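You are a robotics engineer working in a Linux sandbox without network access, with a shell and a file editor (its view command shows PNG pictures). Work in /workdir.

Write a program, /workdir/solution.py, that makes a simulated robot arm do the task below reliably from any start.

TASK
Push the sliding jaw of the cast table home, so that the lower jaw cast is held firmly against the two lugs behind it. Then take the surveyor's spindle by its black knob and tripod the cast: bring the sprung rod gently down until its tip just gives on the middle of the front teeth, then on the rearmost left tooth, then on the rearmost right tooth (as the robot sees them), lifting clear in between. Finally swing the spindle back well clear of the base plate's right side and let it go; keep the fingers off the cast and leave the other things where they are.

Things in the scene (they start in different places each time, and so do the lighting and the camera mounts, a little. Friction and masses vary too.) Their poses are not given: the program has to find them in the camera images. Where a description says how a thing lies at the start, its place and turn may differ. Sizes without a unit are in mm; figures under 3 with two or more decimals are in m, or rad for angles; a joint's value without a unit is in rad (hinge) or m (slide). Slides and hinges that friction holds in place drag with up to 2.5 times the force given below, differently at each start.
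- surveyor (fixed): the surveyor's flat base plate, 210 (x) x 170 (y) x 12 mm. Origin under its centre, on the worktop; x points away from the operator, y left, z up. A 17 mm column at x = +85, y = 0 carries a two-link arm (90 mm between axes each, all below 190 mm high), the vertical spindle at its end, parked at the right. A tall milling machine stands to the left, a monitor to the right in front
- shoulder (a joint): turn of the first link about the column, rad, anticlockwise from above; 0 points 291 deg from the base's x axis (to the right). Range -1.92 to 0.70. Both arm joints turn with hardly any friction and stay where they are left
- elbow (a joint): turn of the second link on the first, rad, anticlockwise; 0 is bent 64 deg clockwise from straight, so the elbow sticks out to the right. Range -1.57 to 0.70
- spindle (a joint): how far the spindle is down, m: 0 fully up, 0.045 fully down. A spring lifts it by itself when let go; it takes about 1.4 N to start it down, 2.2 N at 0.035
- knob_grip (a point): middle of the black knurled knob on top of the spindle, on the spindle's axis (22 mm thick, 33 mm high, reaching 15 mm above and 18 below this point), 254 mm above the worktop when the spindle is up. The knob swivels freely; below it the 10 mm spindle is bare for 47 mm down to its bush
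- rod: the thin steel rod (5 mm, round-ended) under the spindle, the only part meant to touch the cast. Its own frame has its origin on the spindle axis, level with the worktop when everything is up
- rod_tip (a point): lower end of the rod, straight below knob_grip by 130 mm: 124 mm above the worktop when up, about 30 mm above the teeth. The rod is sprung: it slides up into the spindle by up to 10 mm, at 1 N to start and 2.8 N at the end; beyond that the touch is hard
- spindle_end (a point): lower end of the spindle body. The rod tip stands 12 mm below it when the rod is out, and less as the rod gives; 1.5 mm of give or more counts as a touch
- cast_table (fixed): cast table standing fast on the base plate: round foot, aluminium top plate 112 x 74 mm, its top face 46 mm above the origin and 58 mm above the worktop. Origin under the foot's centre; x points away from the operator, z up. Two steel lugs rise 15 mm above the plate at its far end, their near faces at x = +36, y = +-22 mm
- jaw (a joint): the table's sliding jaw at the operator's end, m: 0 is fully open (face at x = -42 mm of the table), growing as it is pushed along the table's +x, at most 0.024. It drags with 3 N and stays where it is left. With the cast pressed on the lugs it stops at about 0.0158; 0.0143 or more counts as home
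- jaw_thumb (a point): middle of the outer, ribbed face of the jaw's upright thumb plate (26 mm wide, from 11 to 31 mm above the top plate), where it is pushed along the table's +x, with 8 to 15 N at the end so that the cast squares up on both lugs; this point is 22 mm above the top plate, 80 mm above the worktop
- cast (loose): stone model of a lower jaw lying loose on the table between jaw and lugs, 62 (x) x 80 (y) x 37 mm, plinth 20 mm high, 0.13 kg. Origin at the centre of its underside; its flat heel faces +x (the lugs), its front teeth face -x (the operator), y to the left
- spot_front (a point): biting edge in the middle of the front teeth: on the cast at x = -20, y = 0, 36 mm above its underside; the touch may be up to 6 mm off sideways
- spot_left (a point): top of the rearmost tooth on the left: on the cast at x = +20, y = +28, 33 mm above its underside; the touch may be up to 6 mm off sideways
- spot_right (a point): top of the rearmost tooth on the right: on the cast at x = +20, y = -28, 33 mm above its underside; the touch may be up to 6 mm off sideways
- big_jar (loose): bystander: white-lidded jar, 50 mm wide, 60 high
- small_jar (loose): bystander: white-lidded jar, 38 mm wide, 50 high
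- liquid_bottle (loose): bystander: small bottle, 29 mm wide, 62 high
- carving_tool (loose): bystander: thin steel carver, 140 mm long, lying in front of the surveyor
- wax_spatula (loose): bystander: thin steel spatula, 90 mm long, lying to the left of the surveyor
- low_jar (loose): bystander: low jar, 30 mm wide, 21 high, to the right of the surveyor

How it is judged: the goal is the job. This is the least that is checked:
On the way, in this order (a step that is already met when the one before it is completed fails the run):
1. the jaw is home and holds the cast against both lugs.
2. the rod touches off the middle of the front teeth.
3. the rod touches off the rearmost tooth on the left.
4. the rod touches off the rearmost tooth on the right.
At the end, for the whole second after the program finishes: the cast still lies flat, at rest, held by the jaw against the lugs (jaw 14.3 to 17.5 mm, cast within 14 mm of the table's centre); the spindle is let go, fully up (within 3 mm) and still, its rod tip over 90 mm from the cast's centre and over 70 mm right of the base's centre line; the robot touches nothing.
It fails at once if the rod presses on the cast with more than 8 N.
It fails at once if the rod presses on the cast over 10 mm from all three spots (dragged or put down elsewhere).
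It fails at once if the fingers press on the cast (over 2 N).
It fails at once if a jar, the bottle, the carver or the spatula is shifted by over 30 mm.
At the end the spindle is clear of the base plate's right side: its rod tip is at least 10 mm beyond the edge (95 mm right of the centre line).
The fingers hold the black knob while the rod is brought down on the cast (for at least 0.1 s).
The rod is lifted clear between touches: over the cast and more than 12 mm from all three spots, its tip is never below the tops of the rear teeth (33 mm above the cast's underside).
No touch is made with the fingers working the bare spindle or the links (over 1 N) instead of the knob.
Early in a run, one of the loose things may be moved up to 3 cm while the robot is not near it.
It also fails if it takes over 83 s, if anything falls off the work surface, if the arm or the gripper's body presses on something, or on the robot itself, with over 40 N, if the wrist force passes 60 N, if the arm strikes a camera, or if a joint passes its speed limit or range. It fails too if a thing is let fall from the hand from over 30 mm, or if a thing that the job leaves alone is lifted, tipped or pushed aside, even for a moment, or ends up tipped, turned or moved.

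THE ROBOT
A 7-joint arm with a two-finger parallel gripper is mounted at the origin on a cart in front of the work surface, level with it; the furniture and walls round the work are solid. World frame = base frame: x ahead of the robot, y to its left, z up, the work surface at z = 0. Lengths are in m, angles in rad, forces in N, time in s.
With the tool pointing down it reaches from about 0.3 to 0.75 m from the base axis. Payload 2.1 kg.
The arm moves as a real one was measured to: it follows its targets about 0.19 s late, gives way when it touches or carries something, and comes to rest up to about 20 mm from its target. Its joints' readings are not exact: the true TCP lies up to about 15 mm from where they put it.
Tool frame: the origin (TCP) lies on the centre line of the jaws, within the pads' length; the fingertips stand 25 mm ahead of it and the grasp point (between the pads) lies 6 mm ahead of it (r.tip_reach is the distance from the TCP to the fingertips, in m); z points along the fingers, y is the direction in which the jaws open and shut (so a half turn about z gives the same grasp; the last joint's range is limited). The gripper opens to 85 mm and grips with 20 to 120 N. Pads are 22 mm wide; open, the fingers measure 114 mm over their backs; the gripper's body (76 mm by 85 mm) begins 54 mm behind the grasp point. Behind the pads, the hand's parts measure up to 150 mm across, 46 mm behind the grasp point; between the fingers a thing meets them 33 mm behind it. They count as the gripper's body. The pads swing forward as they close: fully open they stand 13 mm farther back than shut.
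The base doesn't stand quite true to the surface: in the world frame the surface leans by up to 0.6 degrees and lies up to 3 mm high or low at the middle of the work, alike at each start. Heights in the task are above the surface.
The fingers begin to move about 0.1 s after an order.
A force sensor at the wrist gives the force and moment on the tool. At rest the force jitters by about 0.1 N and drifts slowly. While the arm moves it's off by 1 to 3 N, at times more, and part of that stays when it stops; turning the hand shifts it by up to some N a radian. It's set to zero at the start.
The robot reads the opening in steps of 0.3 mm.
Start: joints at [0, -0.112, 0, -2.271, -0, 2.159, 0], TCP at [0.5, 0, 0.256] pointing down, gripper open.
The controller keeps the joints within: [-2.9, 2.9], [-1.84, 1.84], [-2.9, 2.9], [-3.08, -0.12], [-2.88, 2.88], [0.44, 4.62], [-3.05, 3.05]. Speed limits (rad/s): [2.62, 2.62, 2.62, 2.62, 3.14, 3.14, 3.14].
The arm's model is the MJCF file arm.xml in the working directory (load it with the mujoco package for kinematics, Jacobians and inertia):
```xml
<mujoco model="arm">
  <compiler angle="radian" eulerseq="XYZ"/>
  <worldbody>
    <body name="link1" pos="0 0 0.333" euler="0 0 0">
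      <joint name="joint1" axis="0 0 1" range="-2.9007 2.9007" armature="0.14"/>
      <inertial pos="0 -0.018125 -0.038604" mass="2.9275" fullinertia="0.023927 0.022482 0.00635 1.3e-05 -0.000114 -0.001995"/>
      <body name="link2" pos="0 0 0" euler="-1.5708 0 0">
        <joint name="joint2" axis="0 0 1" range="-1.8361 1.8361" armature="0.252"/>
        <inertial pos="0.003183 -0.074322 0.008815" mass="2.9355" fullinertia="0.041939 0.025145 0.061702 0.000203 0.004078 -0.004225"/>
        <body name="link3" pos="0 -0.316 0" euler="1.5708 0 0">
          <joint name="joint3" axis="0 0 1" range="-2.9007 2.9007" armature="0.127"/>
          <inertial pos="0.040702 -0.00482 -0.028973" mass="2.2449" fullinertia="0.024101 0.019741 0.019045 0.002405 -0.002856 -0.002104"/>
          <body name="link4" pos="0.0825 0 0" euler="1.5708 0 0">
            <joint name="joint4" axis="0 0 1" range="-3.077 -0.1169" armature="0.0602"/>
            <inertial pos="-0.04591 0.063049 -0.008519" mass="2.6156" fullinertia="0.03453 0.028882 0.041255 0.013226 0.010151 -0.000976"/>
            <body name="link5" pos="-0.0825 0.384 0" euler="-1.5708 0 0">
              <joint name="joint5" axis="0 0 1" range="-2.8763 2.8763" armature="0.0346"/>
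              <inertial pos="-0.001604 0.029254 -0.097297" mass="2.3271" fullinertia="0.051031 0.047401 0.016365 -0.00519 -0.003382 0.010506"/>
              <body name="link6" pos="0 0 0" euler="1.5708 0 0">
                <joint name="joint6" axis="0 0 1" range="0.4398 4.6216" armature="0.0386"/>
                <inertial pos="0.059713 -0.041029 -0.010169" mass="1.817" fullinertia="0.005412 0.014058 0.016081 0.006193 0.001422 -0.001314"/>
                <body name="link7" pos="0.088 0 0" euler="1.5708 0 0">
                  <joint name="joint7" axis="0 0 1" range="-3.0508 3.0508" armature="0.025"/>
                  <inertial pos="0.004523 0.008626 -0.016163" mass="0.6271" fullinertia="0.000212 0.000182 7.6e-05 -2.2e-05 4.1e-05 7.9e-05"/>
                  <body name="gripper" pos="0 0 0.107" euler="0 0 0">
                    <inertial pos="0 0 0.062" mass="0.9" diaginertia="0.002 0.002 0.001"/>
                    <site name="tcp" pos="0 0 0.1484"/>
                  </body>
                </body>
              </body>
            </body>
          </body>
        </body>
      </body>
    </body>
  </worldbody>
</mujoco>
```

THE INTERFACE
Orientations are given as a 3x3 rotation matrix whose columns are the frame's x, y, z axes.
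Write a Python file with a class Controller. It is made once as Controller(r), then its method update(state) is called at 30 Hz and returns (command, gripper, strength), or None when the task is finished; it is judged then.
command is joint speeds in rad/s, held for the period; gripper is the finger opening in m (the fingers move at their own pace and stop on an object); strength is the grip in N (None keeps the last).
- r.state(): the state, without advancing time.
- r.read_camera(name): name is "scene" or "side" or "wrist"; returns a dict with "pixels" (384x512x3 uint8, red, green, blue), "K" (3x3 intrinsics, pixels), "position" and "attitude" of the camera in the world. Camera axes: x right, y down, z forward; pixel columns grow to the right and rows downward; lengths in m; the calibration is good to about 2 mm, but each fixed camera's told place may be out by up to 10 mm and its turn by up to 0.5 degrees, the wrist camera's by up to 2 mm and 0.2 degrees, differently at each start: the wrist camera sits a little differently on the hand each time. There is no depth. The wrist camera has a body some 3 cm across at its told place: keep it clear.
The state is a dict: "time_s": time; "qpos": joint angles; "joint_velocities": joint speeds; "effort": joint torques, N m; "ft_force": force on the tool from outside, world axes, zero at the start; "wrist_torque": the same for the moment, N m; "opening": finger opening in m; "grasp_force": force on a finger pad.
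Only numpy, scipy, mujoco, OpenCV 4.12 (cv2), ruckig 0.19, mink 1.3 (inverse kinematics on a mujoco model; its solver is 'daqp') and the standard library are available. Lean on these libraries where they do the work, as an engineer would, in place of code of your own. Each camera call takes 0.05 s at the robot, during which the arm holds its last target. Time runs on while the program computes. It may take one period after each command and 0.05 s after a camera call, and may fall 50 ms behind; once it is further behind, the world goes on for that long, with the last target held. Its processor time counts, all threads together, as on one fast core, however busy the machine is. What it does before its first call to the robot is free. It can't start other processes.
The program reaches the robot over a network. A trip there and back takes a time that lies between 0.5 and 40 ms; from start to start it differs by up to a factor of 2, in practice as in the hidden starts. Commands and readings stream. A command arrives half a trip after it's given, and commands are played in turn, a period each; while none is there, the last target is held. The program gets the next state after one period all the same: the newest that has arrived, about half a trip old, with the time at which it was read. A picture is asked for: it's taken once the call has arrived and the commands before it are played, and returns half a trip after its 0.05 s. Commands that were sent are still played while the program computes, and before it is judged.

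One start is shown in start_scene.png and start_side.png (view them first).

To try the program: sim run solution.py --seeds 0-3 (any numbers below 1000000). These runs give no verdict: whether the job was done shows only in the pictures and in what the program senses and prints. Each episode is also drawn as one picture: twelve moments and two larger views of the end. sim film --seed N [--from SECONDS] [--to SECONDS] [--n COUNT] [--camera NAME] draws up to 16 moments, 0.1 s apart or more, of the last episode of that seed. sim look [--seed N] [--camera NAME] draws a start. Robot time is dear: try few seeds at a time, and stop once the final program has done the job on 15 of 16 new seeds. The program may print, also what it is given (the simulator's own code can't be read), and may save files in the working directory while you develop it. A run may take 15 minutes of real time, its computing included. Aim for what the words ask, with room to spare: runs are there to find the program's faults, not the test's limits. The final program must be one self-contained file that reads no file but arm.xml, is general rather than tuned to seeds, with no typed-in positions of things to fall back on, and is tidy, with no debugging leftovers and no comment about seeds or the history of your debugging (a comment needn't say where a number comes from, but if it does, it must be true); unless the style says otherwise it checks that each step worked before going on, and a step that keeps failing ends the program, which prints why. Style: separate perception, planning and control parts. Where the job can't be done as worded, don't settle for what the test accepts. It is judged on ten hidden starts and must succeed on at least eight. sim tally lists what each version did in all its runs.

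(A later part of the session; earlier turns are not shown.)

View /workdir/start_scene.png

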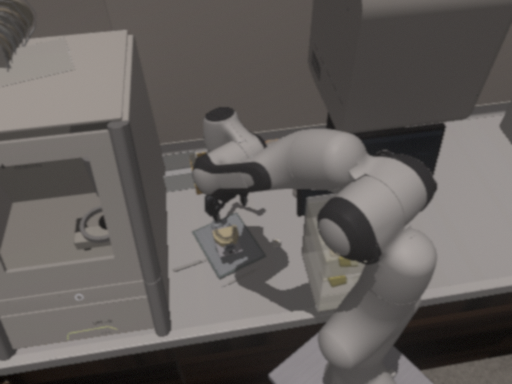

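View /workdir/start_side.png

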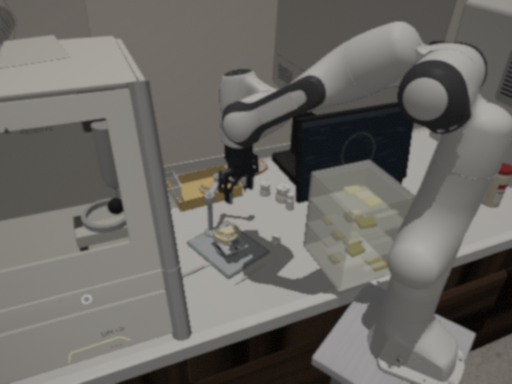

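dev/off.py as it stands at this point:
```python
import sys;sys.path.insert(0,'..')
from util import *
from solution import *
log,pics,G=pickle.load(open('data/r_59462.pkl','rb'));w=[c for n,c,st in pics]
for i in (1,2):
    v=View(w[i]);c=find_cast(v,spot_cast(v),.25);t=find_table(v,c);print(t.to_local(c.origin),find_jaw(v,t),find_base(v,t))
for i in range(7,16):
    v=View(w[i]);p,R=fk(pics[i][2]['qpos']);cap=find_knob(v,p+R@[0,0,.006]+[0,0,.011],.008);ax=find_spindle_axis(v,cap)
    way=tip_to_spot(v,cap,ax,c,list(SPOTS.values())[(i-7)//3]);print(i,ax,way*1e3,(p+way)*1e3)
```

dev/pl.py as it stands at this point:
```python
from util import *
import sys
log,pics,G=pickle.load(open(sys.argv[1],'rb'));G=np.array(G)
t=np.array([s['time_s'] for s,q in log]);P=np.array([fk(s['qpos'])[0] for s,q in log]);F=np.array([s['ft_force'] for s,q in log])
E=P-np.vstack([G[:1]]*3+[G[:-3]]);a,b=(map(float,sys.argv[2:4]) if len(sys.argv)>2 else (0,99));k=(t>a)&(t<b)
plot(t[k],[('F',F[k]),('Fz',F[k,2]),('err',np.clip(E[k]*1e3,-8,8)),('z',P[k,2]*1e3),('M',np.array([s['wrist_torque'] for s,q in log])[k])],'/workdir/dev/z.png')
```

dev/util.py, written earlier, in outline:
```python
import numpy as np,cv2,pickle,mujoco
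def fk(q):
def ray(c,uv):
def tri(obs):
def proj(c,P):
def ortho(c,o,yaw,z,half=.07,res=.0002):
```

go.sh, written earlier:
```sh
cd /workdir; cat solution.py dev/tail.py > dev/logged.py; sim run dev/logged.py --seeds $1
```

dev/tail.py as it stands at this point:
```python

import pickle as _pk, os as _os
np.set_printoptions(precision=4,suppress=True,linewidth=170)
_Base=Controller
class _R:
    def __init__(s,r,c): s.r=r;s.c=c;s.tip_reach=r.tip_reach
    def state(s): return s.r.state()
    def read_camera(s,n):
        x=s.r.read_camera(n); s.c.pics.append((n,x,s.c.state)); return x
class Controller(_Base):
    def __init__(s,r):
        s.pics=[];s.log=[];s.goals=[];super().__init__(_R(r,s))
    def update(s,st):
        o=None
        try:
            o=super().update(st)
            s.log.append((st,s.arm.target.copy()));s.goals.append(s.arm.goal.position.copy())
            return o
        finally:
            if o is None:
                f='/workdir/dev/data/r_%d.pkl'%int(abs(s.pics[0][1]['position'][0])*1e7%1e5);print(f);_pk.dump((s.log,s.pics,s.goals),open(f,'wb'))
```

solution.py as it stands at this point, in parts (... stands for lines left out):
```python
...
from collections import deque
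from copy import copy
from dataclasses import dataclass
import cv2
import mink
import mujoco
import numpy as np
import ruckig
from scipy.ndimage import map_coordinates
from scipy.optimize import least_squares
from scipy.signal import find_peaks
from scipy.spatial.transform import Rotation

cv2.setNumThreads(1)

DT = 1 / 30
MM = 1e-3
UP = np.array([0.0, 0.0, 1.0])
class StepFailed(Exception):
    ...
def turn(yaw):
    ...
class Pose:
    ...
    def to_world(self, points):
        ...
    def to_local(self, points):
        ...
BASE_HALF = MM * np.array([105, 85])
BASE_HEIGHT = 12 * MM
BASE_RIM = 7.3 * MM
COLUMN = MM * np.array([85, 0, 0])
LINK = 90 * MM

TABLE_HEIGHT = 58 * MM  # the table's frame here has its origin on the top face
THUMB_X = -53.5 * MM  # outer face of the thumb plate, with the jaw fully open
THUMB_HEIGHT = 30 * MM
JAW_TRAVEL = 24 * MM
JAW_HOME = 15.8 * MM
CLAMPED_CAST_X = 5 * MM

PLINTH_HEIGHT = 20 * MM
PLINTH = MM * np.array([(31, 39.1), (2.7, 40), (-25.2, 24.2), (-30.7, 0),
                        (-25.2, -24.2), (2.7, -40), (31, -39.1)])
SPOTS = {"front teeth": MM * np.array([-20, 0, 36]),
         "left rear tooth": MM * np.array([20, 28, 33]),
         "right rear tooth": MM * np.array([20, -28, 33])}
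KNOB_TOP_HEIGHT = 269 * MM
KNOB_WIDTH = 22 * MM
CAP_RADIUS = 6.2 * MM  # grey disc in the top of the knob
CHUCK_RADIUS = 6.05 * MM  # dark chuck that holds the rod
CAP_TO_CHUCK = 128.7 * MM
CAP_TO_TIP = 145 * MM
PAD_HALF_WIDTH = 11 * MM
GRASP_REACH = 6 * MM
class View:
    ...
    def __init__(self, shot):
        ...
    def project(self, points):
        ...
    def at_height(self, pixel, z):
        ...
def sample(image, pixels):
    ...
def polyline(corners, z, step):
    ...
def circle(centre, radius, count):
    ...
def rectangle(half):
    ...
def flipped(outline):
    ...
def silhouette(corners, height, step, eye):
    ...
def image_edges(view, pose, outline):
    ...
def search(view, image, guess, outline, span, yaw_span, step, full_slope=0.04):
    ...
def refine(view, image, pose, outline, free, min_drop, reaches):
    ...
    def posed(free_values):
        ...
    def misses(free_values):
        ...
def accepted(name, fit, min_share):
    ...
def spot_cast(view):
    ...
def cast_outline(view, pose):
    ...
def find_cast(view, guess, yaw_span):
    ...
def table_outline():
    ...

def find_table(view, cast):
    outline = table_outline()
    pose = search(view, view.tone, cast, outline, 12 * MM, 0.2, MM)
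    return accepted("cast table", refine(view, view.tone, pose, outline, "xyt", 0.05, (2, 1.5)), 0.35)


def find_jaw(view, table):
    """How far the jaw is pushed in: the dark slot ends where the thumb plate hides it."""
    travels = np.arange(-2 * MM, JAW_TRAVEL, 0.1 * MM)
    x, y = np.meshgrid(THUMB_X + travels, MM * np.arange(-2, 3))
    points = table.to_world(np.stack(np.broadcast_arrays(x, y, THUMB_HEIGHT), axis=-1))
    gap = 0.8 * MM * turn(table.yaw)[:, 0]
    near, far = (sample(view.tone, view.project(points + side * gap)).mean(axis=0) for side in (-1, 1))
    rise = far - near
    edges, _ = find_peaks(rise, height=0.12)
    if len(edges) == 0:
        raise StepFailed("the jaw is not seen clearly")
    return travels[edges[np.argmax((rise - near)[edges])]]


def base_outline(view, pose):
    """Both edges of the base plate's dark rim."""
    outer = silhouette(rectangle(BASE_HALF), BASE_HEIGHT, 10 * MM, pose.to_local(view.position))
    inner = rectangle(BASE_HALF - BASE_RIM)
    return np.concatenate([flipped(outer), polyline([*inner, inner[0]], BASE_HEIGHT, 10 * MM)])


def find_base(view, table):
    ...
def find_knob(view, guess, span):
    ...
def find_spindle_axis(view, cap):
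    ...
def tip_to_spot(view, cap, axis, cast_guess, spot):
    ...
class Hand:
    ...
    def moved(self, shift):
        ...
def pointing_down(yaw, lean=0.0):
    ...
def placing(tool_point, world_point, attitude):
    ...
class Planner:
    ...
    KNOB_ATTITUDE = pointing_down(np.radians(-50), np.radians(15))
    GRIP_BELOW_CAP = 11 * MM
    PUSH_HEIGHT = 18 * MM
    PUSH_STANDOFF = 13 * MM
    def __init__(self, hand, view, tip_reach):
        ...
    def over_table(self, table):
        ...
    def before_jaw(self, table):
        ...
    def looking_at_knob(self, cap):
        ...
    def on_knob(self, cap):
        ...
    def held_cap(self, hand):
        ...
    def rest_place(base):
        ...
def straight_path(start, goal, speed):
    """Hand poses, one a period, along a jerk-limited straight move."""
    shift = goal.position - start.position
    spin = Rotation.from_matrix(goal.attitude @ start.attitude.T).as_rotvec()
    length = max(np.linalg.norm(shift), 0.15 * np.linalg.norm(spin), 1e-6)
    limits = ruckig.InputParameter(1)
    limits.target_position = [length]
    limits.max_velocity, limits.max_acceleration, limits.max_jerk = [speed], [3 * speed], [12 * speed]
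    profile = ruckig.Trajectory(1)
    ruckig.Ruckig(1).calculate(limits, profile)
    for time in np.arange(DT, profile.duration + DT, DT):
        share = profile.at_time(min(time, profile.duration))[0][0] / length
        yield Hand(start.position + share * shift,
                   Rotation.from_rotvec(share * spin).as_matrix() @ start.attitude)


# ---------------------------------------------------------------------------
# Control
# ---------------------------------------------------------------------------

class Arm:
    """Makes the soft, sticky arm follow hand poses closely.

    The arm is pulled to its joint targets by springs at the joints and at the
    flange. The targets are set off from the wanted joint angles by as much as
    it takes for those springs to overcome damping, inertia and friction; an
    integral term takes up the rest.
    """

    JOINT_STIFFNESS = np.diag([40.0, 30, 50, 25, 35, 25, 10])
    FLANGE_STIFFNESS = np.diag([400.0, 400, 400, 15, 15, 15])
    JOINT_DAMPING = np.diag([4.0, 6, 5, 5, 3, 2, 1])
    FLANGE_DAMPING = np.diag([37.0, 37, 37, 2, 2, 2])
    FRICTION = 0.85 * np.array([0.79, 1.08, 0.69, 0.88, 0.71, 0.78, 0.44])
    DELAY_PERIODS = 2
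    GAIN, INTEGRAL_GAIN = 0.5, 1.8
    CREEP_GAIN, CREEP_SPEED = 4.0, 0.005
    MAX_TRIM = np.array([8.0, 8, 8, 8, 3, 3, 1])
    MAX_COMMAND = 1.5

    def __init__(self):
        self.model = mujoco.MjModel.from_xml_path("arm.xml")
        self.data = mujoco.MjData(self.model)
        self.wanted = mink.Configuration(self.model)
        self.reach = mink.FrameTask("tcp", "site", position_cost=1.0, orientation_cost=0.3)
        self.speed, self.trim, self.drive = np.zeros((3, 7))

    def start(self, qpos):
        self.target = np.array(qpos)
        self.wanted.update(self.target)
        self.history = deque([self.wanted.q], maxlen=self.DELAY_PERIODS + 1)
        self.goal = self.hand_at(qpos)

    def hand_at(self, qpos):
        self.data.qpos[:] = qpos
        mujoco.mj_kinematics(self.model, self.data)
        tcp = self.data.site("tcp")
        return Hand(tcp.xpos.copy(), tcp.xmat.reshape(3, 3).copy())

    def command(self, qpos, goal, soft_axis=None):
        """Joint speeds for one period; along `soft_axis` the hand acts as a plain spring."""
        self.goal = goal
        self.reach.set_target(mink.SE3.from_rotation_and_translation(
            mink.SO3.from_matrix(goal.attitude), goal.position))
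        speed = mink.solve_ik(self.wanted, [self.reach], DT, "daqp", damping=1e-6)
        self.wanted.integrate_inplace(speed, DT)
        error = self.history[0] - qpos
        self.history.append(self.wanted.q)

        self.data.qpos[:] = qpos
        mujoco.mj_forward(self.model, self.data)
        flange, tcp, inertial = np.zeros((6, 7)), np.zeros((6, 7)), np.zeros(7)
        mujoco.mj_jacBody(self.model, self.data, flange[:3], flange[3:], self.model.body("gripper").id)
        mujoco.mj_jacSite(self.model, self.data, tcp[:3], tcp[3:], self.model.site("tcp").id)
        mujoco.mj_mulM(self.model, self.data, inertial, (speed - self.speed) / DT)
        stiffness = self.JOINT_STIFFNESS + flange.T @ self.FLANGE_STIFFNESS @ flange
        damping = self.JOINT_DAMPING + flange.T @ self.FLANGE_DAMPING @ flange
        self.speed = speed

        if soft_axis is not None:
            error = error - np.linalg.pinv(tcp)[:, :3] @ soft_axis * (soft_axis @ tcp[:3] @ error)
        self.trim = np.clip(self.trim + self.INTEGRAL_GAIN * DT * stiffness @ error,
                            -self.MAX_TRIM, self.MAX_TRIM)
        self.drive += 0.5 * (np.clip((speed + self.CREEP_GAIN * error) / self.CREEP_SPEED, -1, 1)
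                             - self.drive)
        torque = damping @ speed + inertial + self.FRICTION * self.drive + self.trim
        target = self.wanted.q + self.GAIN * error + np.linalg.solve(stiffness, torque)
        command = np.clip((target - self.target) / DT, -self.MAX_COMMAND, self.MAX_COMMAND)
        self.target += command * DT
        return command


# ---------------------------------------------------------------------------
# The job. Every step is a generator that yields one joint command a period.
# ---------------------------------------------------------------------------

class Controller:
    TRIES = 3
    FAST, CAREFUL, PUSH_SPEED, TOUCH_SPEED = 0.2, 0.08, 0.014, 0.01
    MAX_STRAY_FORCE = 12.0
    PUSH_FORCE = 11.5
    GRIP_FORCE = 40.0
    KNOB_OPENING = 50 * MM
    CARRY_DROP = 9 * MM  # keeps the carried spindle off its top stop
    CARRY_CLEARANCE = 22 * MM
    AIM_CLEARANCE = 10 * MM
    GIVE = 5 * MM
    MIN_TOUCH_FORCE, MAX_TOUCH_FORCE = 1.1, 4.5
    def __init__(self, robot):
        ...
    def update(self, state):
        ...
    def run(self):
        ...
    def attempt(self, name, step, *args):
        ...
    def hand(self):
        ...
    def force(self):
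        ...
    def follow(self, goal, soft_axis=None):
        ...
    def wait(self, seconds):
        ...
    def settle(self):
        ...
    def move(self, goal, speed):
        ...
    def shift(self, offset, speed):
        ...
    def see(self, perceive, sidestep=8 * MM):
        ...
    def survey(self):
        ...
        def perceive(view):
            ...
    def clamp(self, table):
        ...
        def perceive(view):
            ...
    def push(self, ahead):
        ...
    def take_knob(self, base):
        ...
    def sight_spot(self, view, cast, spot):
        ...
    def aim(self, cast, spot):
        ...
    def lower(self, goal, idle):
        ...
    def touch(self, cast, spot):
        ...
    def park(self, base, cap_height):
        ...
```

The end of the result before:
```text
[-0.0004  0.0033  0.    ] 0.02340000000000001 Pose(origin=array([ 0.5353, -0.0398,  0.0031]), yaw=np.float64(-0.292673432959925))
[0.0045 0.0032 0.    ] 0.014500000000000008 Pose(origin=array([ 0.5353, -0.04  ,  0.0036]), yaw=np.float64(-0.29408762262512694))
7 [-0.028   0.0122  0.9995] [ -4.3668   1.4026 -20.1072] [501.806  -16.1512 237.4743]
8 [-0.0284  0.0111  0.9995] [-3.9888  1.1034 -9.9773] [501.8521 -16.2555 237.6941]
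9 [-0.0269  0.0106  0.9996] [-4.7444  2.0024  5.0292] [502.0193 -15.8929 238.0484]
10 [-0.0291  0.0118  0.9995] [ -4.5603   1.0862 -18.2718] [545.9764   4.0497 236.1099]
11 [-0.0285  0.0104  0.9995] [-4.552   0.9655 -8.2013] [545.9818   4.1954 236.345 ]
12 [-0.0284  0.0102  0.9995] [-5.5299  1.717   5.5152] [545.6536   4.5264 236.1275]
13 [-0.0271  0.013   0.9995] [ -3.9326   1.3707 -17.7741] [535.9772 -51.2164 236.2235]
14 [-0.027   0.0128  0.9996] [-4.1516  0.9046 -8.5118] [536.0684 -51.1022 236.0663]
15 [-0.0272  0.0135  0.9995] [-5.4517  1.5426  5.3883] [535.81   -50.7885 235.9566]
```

```bash
cd /workdir; python - <<'E'
s=open('solution.py').read()
a=s.index("def find_jaw");b=s.index("def base_outline")
s=s[:a]+'''def find_jaw(view, table):
    """How far the jaw is pushed in: the dark slot ends where the thumb plate hides it."""
    travels = np.arange(-2 * MM, JAW_TRAVEL, 0.1 * MM)
    x, y = np.meshgrid(THUMB_X + travels, MM * np.array([-8.5, -1.5, 0, 1.5, 8.5]))
    points = table.to_world(np.stack(np.broadcast_arrays(x, y, THUMB_HEIGHT), axis=-1))
    tones = sample(view.tone, view.project(points))
    darkness = np.clip(np.maximum(tones[0], tones[-1]) - tones[1:-1].mean(axis=0), 0, 0.4)
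    return travels[np.argmax(np.cumsum(darkness - 0.2))]


'''+s[b:]
s=s.replace("from scipy.signal import find_peaks\n","").replace("THUMB_X = -53.5","THUMB_X = -54.5")
open('solution.py','w').write(s)
E
cd dev; python off.py | head -2; sh go.sh 0-3
```

```text
[-0.0004  0.0033  0.    ] 0.004700000000000003 Pose(origin=array([ 0.5353, -0.0398,  0.0031]), yaw=np.float64(-0.292673432959925))
[0.0045 0.0032 0.    ] 0.01540000000000001 Pose(origin=array([ 0.5353, -0.04  ,  0.0036]), yaw=np.float64(-0.29408762262512694))
seed 0: ran (50.93 s, 0.29 s of it while the program computed)
  peaks (forces smoothed over 0.04 s; joint_speed as a share of its limit): {'wrist_N': 13.39, 'joint_speed': 0.27}
  printed:
    Clamped: pushed with 10.9 N, jaw at 15.4 mm, cast 0.6 mm from the lugs and 0.0 deg askew.
    Touched: 4.2 mm past the tooth's top, force up by 2.0 N.
    Touched: 4.2 mm past the tooth's top, force up by 2.7 N.
    Touched: 4.2 mm past the tooth's top, force up by 2.2 N.
    Parked: 65 mm beyond the plate's right edge, 0.6 mm down.
    Done.
    /workdir/dev/data/r_59462.pkl
seed 1: ran (50.88 s, 0.4 s of it while the program computed)
  peaks (forces smoothed over 0.04 s; joint_speed as a share of its limit): {'wrist_N': 13.36, 'joint_speed': 0.4}
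  printed:
    Clamped: pushed with 10.9 N, jaw at 15.9 mm, cast 0.3 mm from the lugs and 0.2 deg askew.
    Touched: 4.0 mm past the tooth's top, force up by 1.8 N.
    Touched: 4.2 mm past the tooth's top, force up by 2.8 N.
    Touched: 4.2 mm past the tooth's top, force up by 2.2 N.
    Parked: 66 mm beyond the plate's right edge, 0.0 mm down.
    Done.
    /workdir/dev/data/r_59462.pkl
seed 2: ran (50.58 s, 0.38 s of it while the program computed)
  peaks (forces smoothed over 0.04 s; joint_speed as a share of its limit): {'wrist_N': 13.46, 'joint_speed': 0.28}
  printed:
    Clamped: pushed with 10.5 N, jaw at 16.4 mm, cast 0.0 mm from the lugs and 0.1 deg askew.
    Touched: 4.0 mm past the tooth's top, force up by 1.7 N.
    Touched: 4.2 mm past the tooth's top, force up by 2.2 N.
    Touched: 4.1 mm past the tooth's top, force up by 1.9 N.
    Parked: 66 mm beyond the plate's right edge, 1.6 mm down.
    Done.
    /workdir/dev/data/r_59449.pkl
seed 3: ran (50.23 s, 0.32 s of it while the program computed)
  peaks (forces smoothed over 0.04 s; joint_speed as a share of its limit): {'wrist_N': 12.86, 'joint_speed': 0.27}
  printed:
    Clamped: pushed with 10.8 N, jaw at 15.1 mm, cast 1.0 mm from the lugs and 0.1 deg askew.
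    Touched: 4.1 mm past the tooth's top, force up by 1.9 N.
    Touched: 4.1 mm past the tooth's top, force up by 2.1 N.
    Touched: 4.2 mm past the tooth's top, force up by 1.9 N.
    Parked: 65 mm beyond the plate's right edge, 0.0 mm down.
    Done.
    /workdir/dev/data/r_59456.pkl
seed 0 drawn, picture: /workdir/pics/film_6_0.png
seed 1 drawn, picture: /workdir/pics/film_6_1.png
seed 2 drawn, picture: /workdir/pics/film_6_2.png
seed 3 drawn, picture: /workdir/pics/film_6_3.png
4 run
```

```bash
cd /workdir/dev; sed -i "s|int(abs(s.pics\[0\]\[1\]\['position'\]\[0\])\*1e7%1e5)|int(s.pics[0][1]['pixels'].sum()%100000)|" tail.py; python pl.py data/r_59449.pkl; cd ..; sim film --seed 2 --from 22 --to 44 --n 16 --camera wrist
```

View /workdir/dev/z.png

```text
picture: /workdir/pics/part_0_2.png
```

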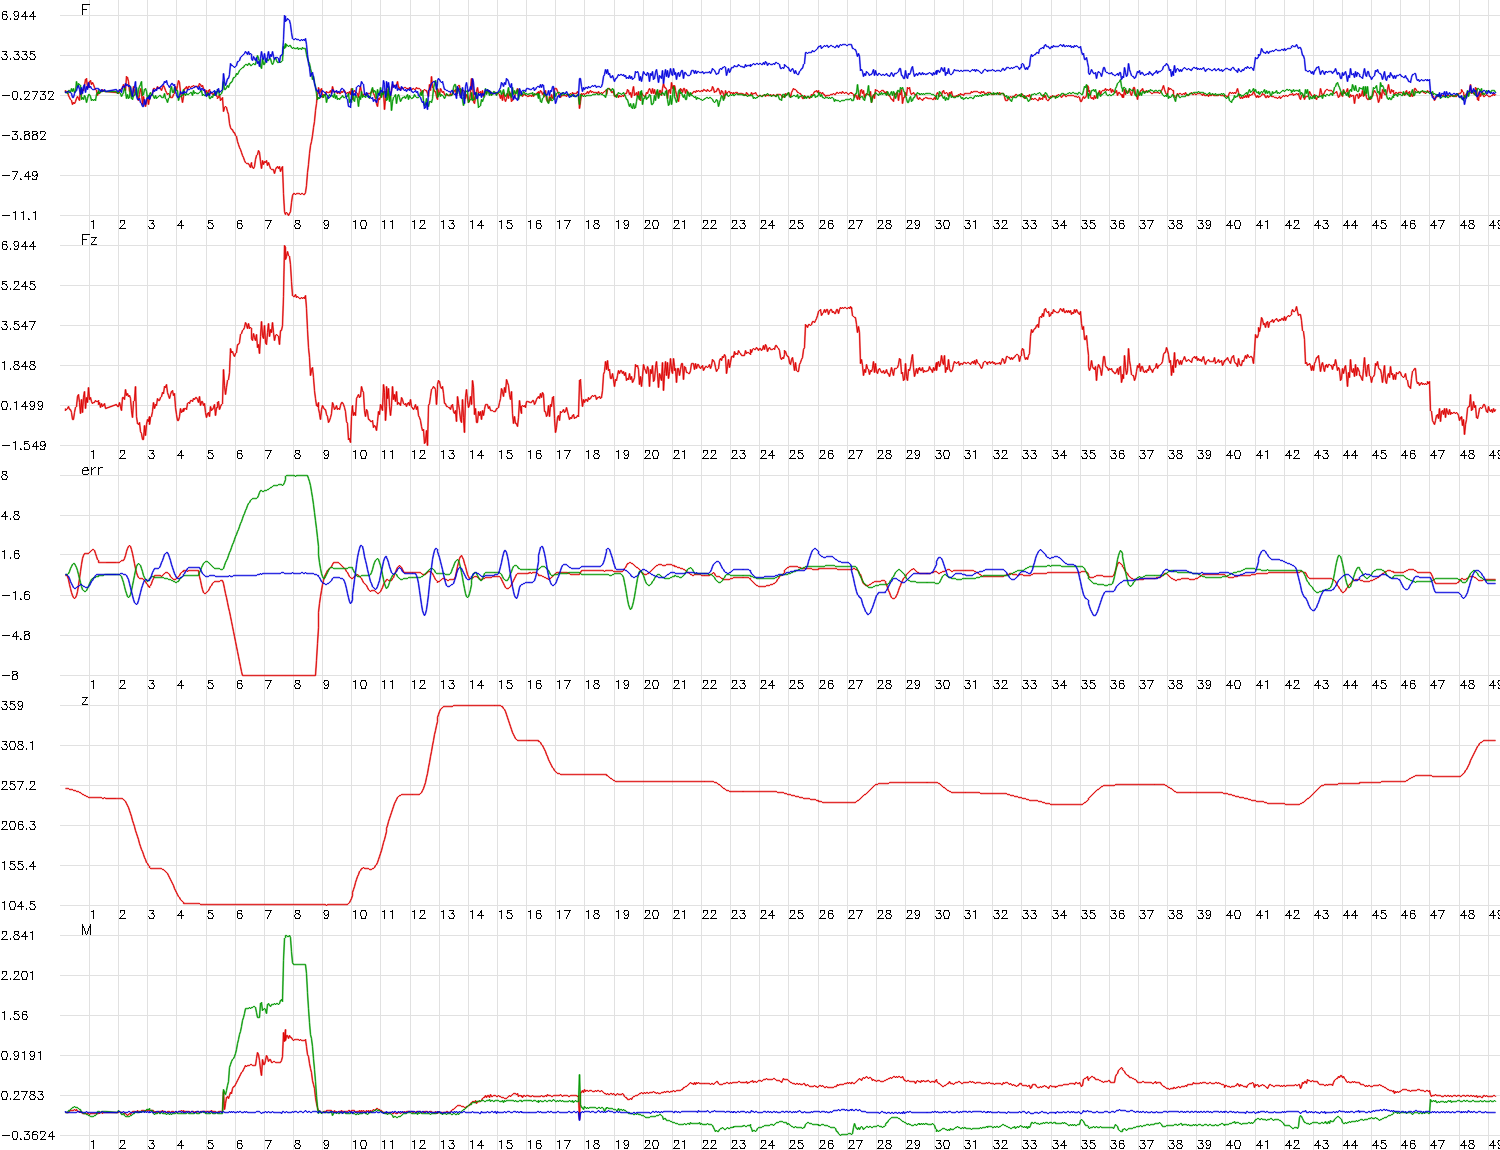

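View /workdir/pics/part_0_2.png

```bash
cd /workdir; sim film --seed 2 --from 5.3 --to 8.2 --n 2 --camera side;  sim film --seed 2 --from 26.5 --to 42.2 --n 3 --camera side; sim film --seed 2 --from 5.3 --to 8.2 --n 2 --camera wrist; python -c "
import cv2,glob
for f in sorted(glob.glob('pics/part*')): print(f,cv2.imread(f).shape)"
```

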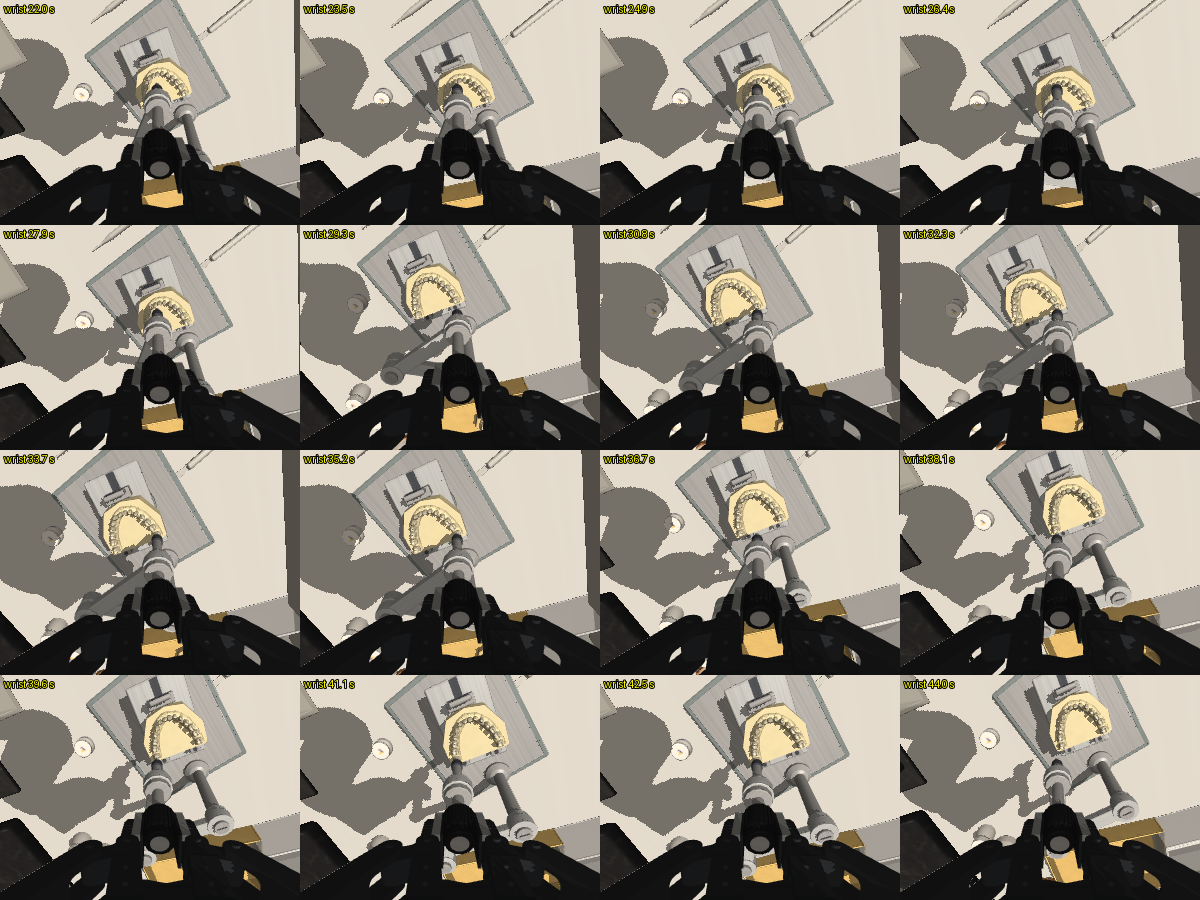

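```text
picture: /workdir/pics/part_1_2.png
picture: /workdir/pics/part_2_2.png
picture: /workdir/pics/part_3_2.png
pics/part_0_2.png (900, 1200, 3)
pics/part_1_2.png (450, 1200, 3)
pics/part_2_2.png (900, 1200, 3)
pics/part_3_2.png (450, 1200, 3)
```

```bash
cd /workdir; python -c "
import cv2,numpy as np
cv2.imwrite('dev/s.png',np.vstack([cv2.imread(f'pics/part_{i}_2.png') for i in (1,3,2)]))"
```

View /workdir/dev/s.png

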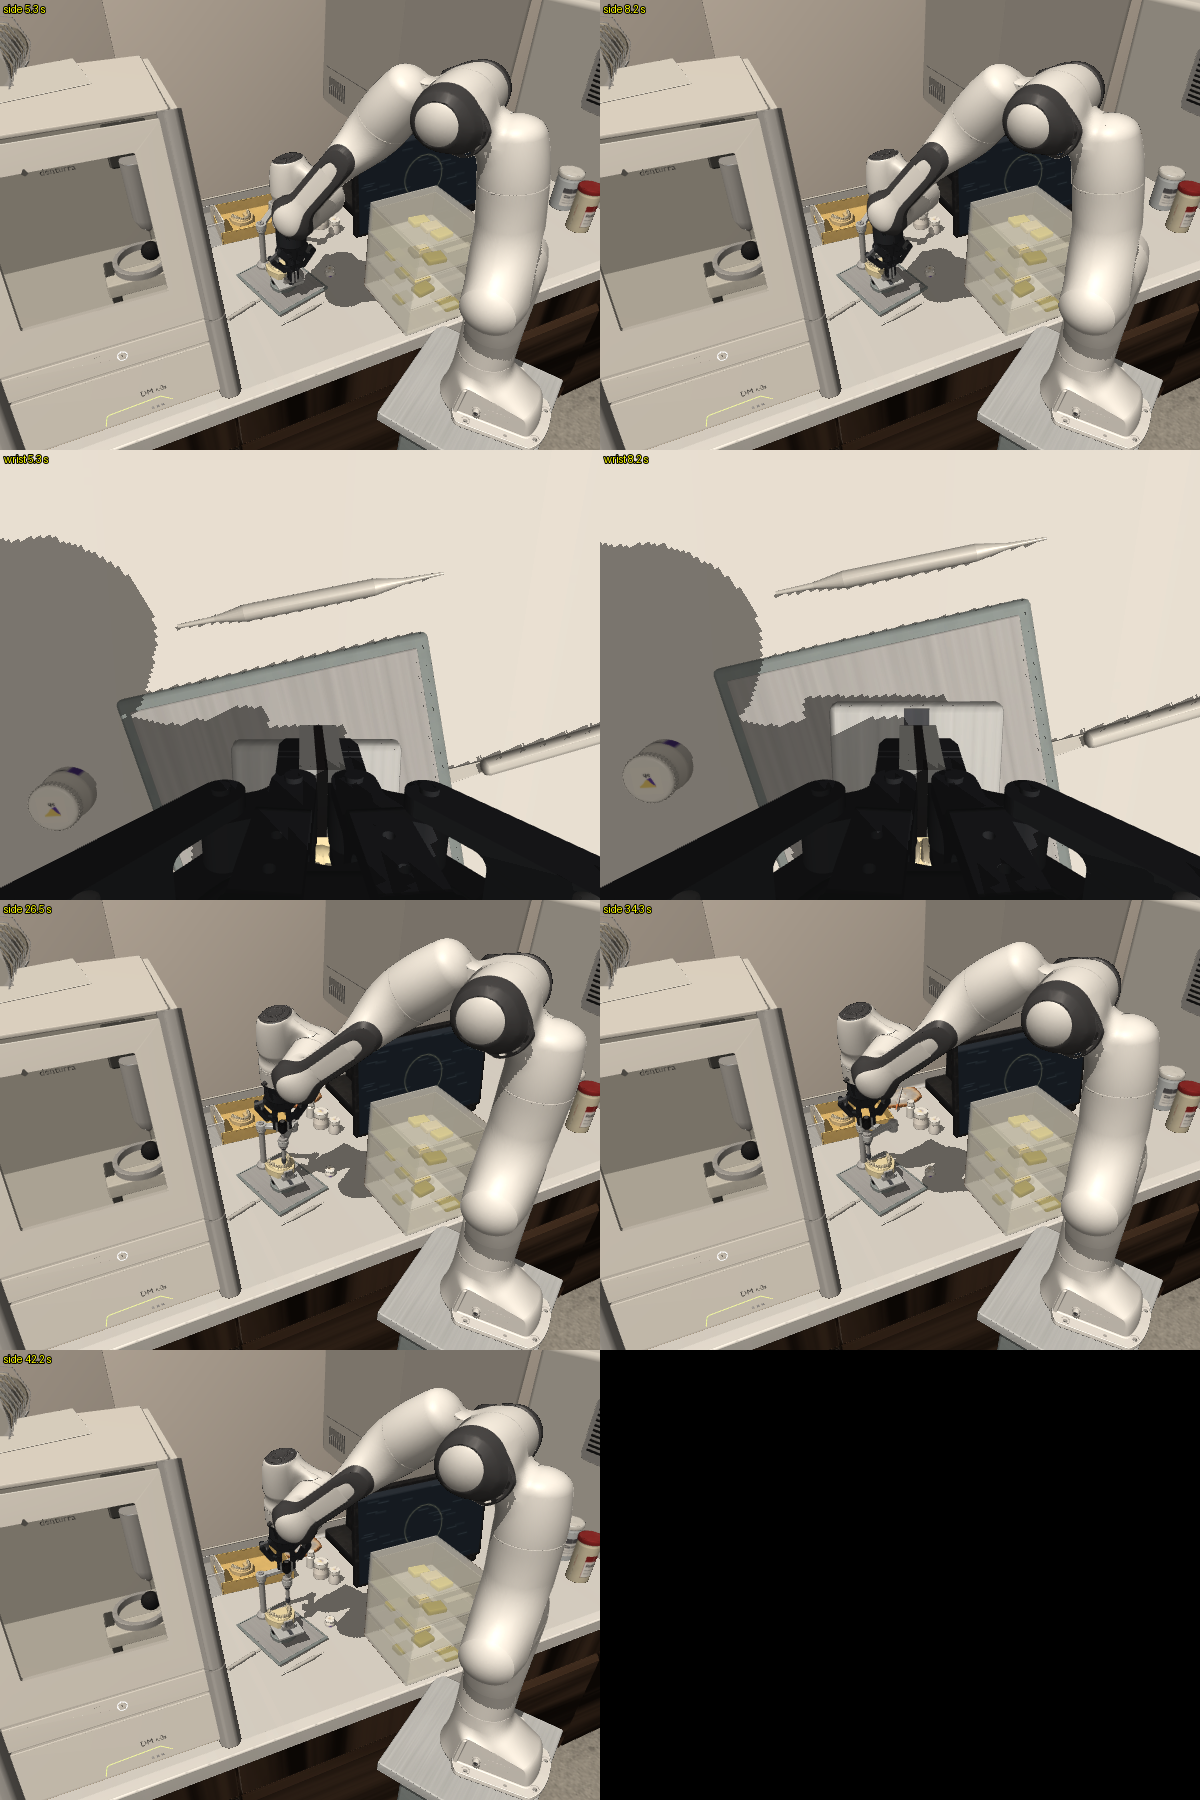

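```bash
cd /workdir; sed -i 's/PUSH_FORCE = 11.5/PUSH_FORCE = 12.5/' solution.py; cat >> dev/tail.py <<'E'
    def lower(s,goal,idle):
        r=yield from super().lower(goal,idle)
        v=View(s.robot.read_camera('wrist')); w=s.sight_spot(v,*s._a); print('   at touch, tip to spot',(w*1e3).round(1),'t',s.state['time_s'])
        return r
    def touch(s,c,p):
        s._a=(c,p); return (yield from super().touch(c,p))
_acc=accepted;_sh={}
def accepted(n,f,m):
    _sh.setdefault(n,[]).append(round(float(f[1]),2)); return _acc(n,f,m)
_run=Controller.run
def _r(s):
    yield from _run(s)
    print({k:(min(v) if k=='knob' else v) for k,v in _sh.items()})
Controller.run=_r
E
sh dev/go.sh 6,33,23,40,41,5 2>&1 | grep -v drawn
```

```text
seed 6: ran (50.76 s, 0.33 s of it while the program computed)
  peaks (forces smoothed over 0.04 s; joint_speed as a share of its limit): {'wrist_N': 13.34, 'joint_speed': 0.29}
  printed:
    Clamped: pushed with 11.5 N, jaw at 15.7 mm, cast 0.5 mm from the lugs and 0.1 deg askew.
       at touch, tip to spot [-0.8 -0.   4.1] t 27.35
    Touched: 4.0 mm past the tooth's top, force up by 2.6 N.
       at touch, tip to spot [-0.4 -0.3  3.7] t 34.875
    Touched: 4.2 mm past the tooth's top, force up by 2.1 N.
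       at touch, tip to spot [-0.1 -0.1  4.2] t 42.3917
    Touched: 4.3 mm past the tooth's top, force up by 2.1 N.
    Parked: 65 mm beyond the plate's right edge, -0.6 mm down.
    Done.
    {'cast': [0.95, 0.97, 0.7, 0.67, 0.67, 0.95, 0.86, 0.87, 0.99, 0.97, 0.93], 'cast table': [0.53, 0.64], 'base plate': [0.8], 'knob': 0.98, 'chuck': [0.89]}
    /workdir/dev/data/r_44704.pkl
seed 33: ran (50.86 s, 0.37 s of it while the program computed)
  peaks (forces smoothed over 0.04 s; joint_speed as a share of its limit): {'wrist_N': 12.81, 'joint_speed': 0.28}
  printed:
    Clamped: pushed with 11.4 N, jaw at 16.4 mm, cast 0.0 mm from the lugs and 0.3 deg askew.
       at touch, tip to spot [-0.6  0.1  4.3] t 27.125
    Touched: 4.1 mm past the tooth's top, force up by 2.2 N.
       at touch, tip to spot [-0.2 -0.2  4.3] t 34.7417
    Touched: 4.2 mm past the tooth's top, force up by 2.7 N.
       at touch, tip to spot [ 0.5 -0.8  3.2] t 42.4917
    Touched: 4.2 mm past the tooth's top, force up by 2.4 N.
    Parked: 65 mm beyond the plate's right edge, -0.3 mm down.
    Done.
    {'cast': [0.93, 0.92, 0.69, 0.67, 0.65, 1.0, 0.92, 0.89, 0.99, 0.98, 0.9], 'cast table': [0.58, 0.6], 'base plate': [0.64], 'knob': 0.98, 'chuck': [0.93]}
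    /workdir/dev/data/r_48487.pkl
seed 23: ran (50.57 s, 0.42 s of it while the program computed)
  peaks (forces smoothed over 0.04 s; joint_speed as a share of its limit): {'wrist_N': 25.1, 'joint_speed': 0.26}
  printed:
    Clamped: pushed with 11.8 N, jaw at 15.8 mm, cast 0.5 mm from the lugs and 0.4 deg askew.
       at touch, tip to spot [-0.6  0.5  4.1] t 27.1667
    Touched: 4.1 mm past the tooth's top, force up by 2.4 N.
       at touch, tip to spot [-0.5  0.2  3.7] t 34.7917
    Touched: 4.1 mm past the tooth's top, force up by 2.4 N.
       at touch, tip to spot [-0.8  1.   4.5] t 42.4083
    Touched: 4.2 mm past the tooth's top, force up by 2.3 N.
    Stopped: the hand met something on its way.
    {'cast': [0.99, 0.95, 0.67, 0.67, 0.64, 0.97, 0.9, 0.9, 0.98, 0.94, 0.86], 'cast table': [0.74, 0.78], 'base plate': [0.62], 'knob': 0.98, 'chuck': [1.0]}
    /workdir/dev/data/r_57421.pkl
seed 40: ran (51.83 s, 0.27 s of it while the program computed)
  peaks (forces smoothed over 0.04 s; joint_speed as a share of its limit): {'wrist_N': 12.49, 'joint_speed': 0.3}
  printed:
    Clamped: pushed with 11.2 N, jaw at 15.9 mm, cast 0.4 mm from the lugs and 0.1 deg askew.
       at touch, tip to spot [-0.5 -0.4  3.4] t 28.225
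    Touched: 3.9 mm past the tooth's top, force up by 2.2 N.
       at touch, tip to spot [-0.1 -0.5  3.5] t 35.7083
    Touched: 4.1 mm past the tooth's top, force up by 2.3 N.
       at touch, tip to spot [-0.3 -0.3  3.9] t 43.2917
    Touched: 4.1 mm past the tooth's top, force up by 2.0 N.
    Parked: 67 mm beyond the plate's right edge, -0.9 mm down.
    Done.
    {'cast': [0.98, 0.99, 0.68, 0.64, 0.67, 0.91, 0.9, 0.87, 0.98, 0.94, 0.92], 'cast table': [0.63, 0.72], 'base plate': [0.72], 'knob': 0.96, 'chuck': [1.0]}
    /workdir/dev/data/r_42588.pkl
seed 41: ran (50.83 s, 0.51 s of it while the program computed)
  peaks (forces smoothed over 0.04 s; joint_speed as a share of its limit): {'wrist_N': 13.72, 'joint_speed': 0.39}
  printed:
    Clamped: pushed with 11.6 N, jaw at 15.4 mm, cast 0.9 mm from the lugs and -0.0 deg askew.
       at touch, tip to spot [-0.6  0.3  4.2] t 27.0333
    Touched: 4.2 mm past the tooth's top, force up by 2.5 N.
       at touch, tip to spot [-0.8  0.5  5.5] t 34.9167
    Touched: 4.0 mm past the tooth's top, force up by 2.1 N.
       at touch, tip to spot [-0.3  0.3  4.1] t 42.4667
    Touched: 4.2 mm past the tooth's top, force up by 2.0 N.
    Parked: 65 mm beyond the plate's right edge, -0.0 mm down.
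    Done.
    {'cast': [0.99, 0.99, 0.73, 0.72, 0.69, 0.95, 0.73, 0.87, 0.95, 0.92, 0.88], 'cast table': [0.78, 0.77], 'base plate': [0.61], 'knob': 1.0, 'chuck': [1.0]}
    /workdir/dev/data/r_53026.pkl
seed 5: ran (50.54 s, 0.38 s of it while the program computed)
  peaks (forces smoothed over 0.04 s; joint_speed as a share of its limit): {'wrist_N': 13.57, 'joint_speed': 0.31}
  printed:
    Clamped: pushed with 11.5 N, jaw at 23.9 mm, cast 0.2 mm from the lugs and 0.1 deg askew.
       at touch, tip to spot [-0.6  0.2  3.5] t 27.1
    Touched: 4.1 mm past the tooth's top, force up by 2.0 N.
       at touch, tip to spot [-0.5  0.2  4.8] t 34.7583
    Touched: 4.2 mm past the tooth's top, force up by 2.5 N.
       at touch, tip to spot [-0.4  0.5  4.5] t 42.1083
    Touched: 4.2 mm past the tooth's top, force up by 2.6 N.
    Parked: 65 mm beyond the plate's right edge, -0.3 mm down.
    Done.
    {'cast': [0.99, 0.87, 0.66, 0.67, 0.65, 0.93, 0.87, 0.84, 0.96, 0.96, 0.9], 'cast table': [0.63, 0.67], 'base plate': [0.73], 'knob': 1.0, 'chuck': [0.89]}
    /workdir/dev/data/r_96331.pkl
6 run
```

```bash
cd /workdir/dev; python pl.py data/r_57421.pkl 10 51; python - <<'E'
import sys;sys.path.insert(0,'..')
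from util import *
from solution import *
log,pics,G=pickle.load(open('data/r_57421.pkl','rb'))
for s,q in log[-170:-60:4]: print(round(s['time_s'],2),fk(s['qpos'])[0],s['ft_force'].round(1),s['wrist_torque'].round(2),s['opening'])
ims=[c['pixels'][:,:,::-1] for n,c,s in pics[3:5]];print([fk(s['qpos'])[0] for n,c,s in pics[3:5]])
l2,p2,_=pickle.load(open('data/r_96331.pkl','rb'))
ims.append(cv2.resize(p2[2][1]['pixels'][30:150,176:336,::-1],(512,384),interpolation=cv2.INTER_CUBIC))
cv2.imwrite('s.png',np.hstack(ims))
E
cd ..; sim film --seed 23 --from 45 --to 48 --n 4 --camera side;sim film --seed 23 --from 45 --to 48 --n 4 --camera scene
```

View /workdir/dev/s.png

View /workdir/dev/z.png

```text
43.49 [ 0.4945 -0.0556  0.255 ] [ 0.1 -0.9  1.7] [ 0.43 -0.17 -0.01] 0.020502
43.62 [ 0.4945 -0.0555  0.2571] [-0.5 -0.3  2.1] [ 0.44 -0.17  0.  ] 0.020502
43.76 [ 0.4945 -0.0555  0.2574] [-0.3 -0.6  1.9] [ 0.44 -0.19 -0.  ] 0.020502
43.89 [ 0.4945 -0.0556  0.2575] [-0.5 -0.5  2. ] [ 0.49 -0.14 -0.  ] 0.020502
44.02 [ 0.4947 -0.0567  0.2578] [-0.9  0.1  2.1] [ 0.53 -0.11 -0.  ] 0.020502
44.16 [ 0.4954 -0.0616  0.2582] [-0.5 -0.1  2.6] [ 0.59 -0.15 -0.01] 0.020502
44.29 [ 0.497  -0.0713  0.2586] [-0.8 -0.4  1.8] [ 0.56 -0.15  0.  ] 0.020502
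44.42 [ 0.4995 -0.0825  0.2589] [-0.6 -0.6  1.7] [ 0.48 -0.16 -0.01] 0.020502
44.56 [ 0.5016 -0.0931  0.259 ] [-0.2  0.5  2.3] [ 0.46 -0.15  0.02] 0.020502
44.69 [ 0.5036 -0.103   0.2593] [-0.3  0.8  1.7] [ 0.46 -0.13  0.01] 0.020502
44.83 [ 0.5055 -0.1132  0.2597] [ 0.2 -0.6  1.4] [ 0.45 -0.12  0.  ] 0.020502
44.96 [ 0.5073 -0.124   0.2601] [-0.3 -0.3  1.4] [ 0.44 -0.12  0.01] 0.020502
45.09 [ 0.5092 -0.1348  0.2604] [-0.8 -0.5  0.6] [ 0.41 -0.11  0.01] 0.020502
45.23 [ 0.5113 -0.1452  0.2606] [ 0.1 -0.2  2.2] [ 0.42 -0.11  0.  ] 0.020502
45.36 [ 0.5133 -0.1554  0.2608] [-0.  -0.2  2.4] [ 0.42 -0.11  0.03] 0.020502
45.49 [ 0.5154 -0.1658  0.2611] [-0.4  0.1  2.5] [ 0.42 -0.11  0.02] 0.020502
45.62 [ 0.5174 -0.1762  0.2614] [-0.3 -0.2  1.8] [ 0.41 -0.09  0.05] 0.020502
45.76 [ 0.5204 -0.1837  0.2618] [1.3 1.9 1.3] [ 0.67 -0.25  0.09] 0.020502
45.89 [ 0.5228 -0.1863  0.2617] [2.3 3.  1.7] [ 0.82 -0.36  0.1 ] 0.020502
46.02 [ 0.5237 -0.1876  0.2617] [3.4 3.7 1.1] [ 1.06 -0.66  0.17] 0.020502
46.16 [ 0.5236 -0.1878  0.2617] [4.6 4.4 1. ] [ 1.18 -0.94  0.27] 0.020502
46.29 [ 0.5236 -0.1878  0.2617] [4.9 5.2 0.9] [ 1.31 -1.02  0.28] 0.020502
46.42 [ 0.5236 -0.1879  0.2618] [ 5.2  5.6 -0.8] [ 1.5  -1.11  0.29] 0.020502
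46.56 [ 0.5244 -0.1886  0.2632] [5.7 5.6 0.3] [ 1.35 -0.92  0.29] 0.020502
46.69 [ 0.5257 -0.1899  0.2663] [7.  5.8 0.3] [ 1.38 -1.07  0.33] 0.020502
46.83 [ 0.526  -0.1903  0.2685] [7.9 6.1 0.6] [ 1.4  -1.23  0.38] 0.020502
46.96 [ 0.526  -0.1903  0.2689] [ 8.8  6.4 -0.2] [ 1.47 -1.41  0.43] 0.020502
47.09 [ 0.5259 -0.1903  0.269 ] [ 9.5  6.3 -0.5] [ 1.51 -1.55  0.49] 0.020502
[array([ 0.5175, -0.1818,  0.3586]), array([ 0.5146, -0.1661,  0.3143])]
picture: /workdir/pics/part_4_23.png
picture: /workdir/pics/part_5_23.png
```

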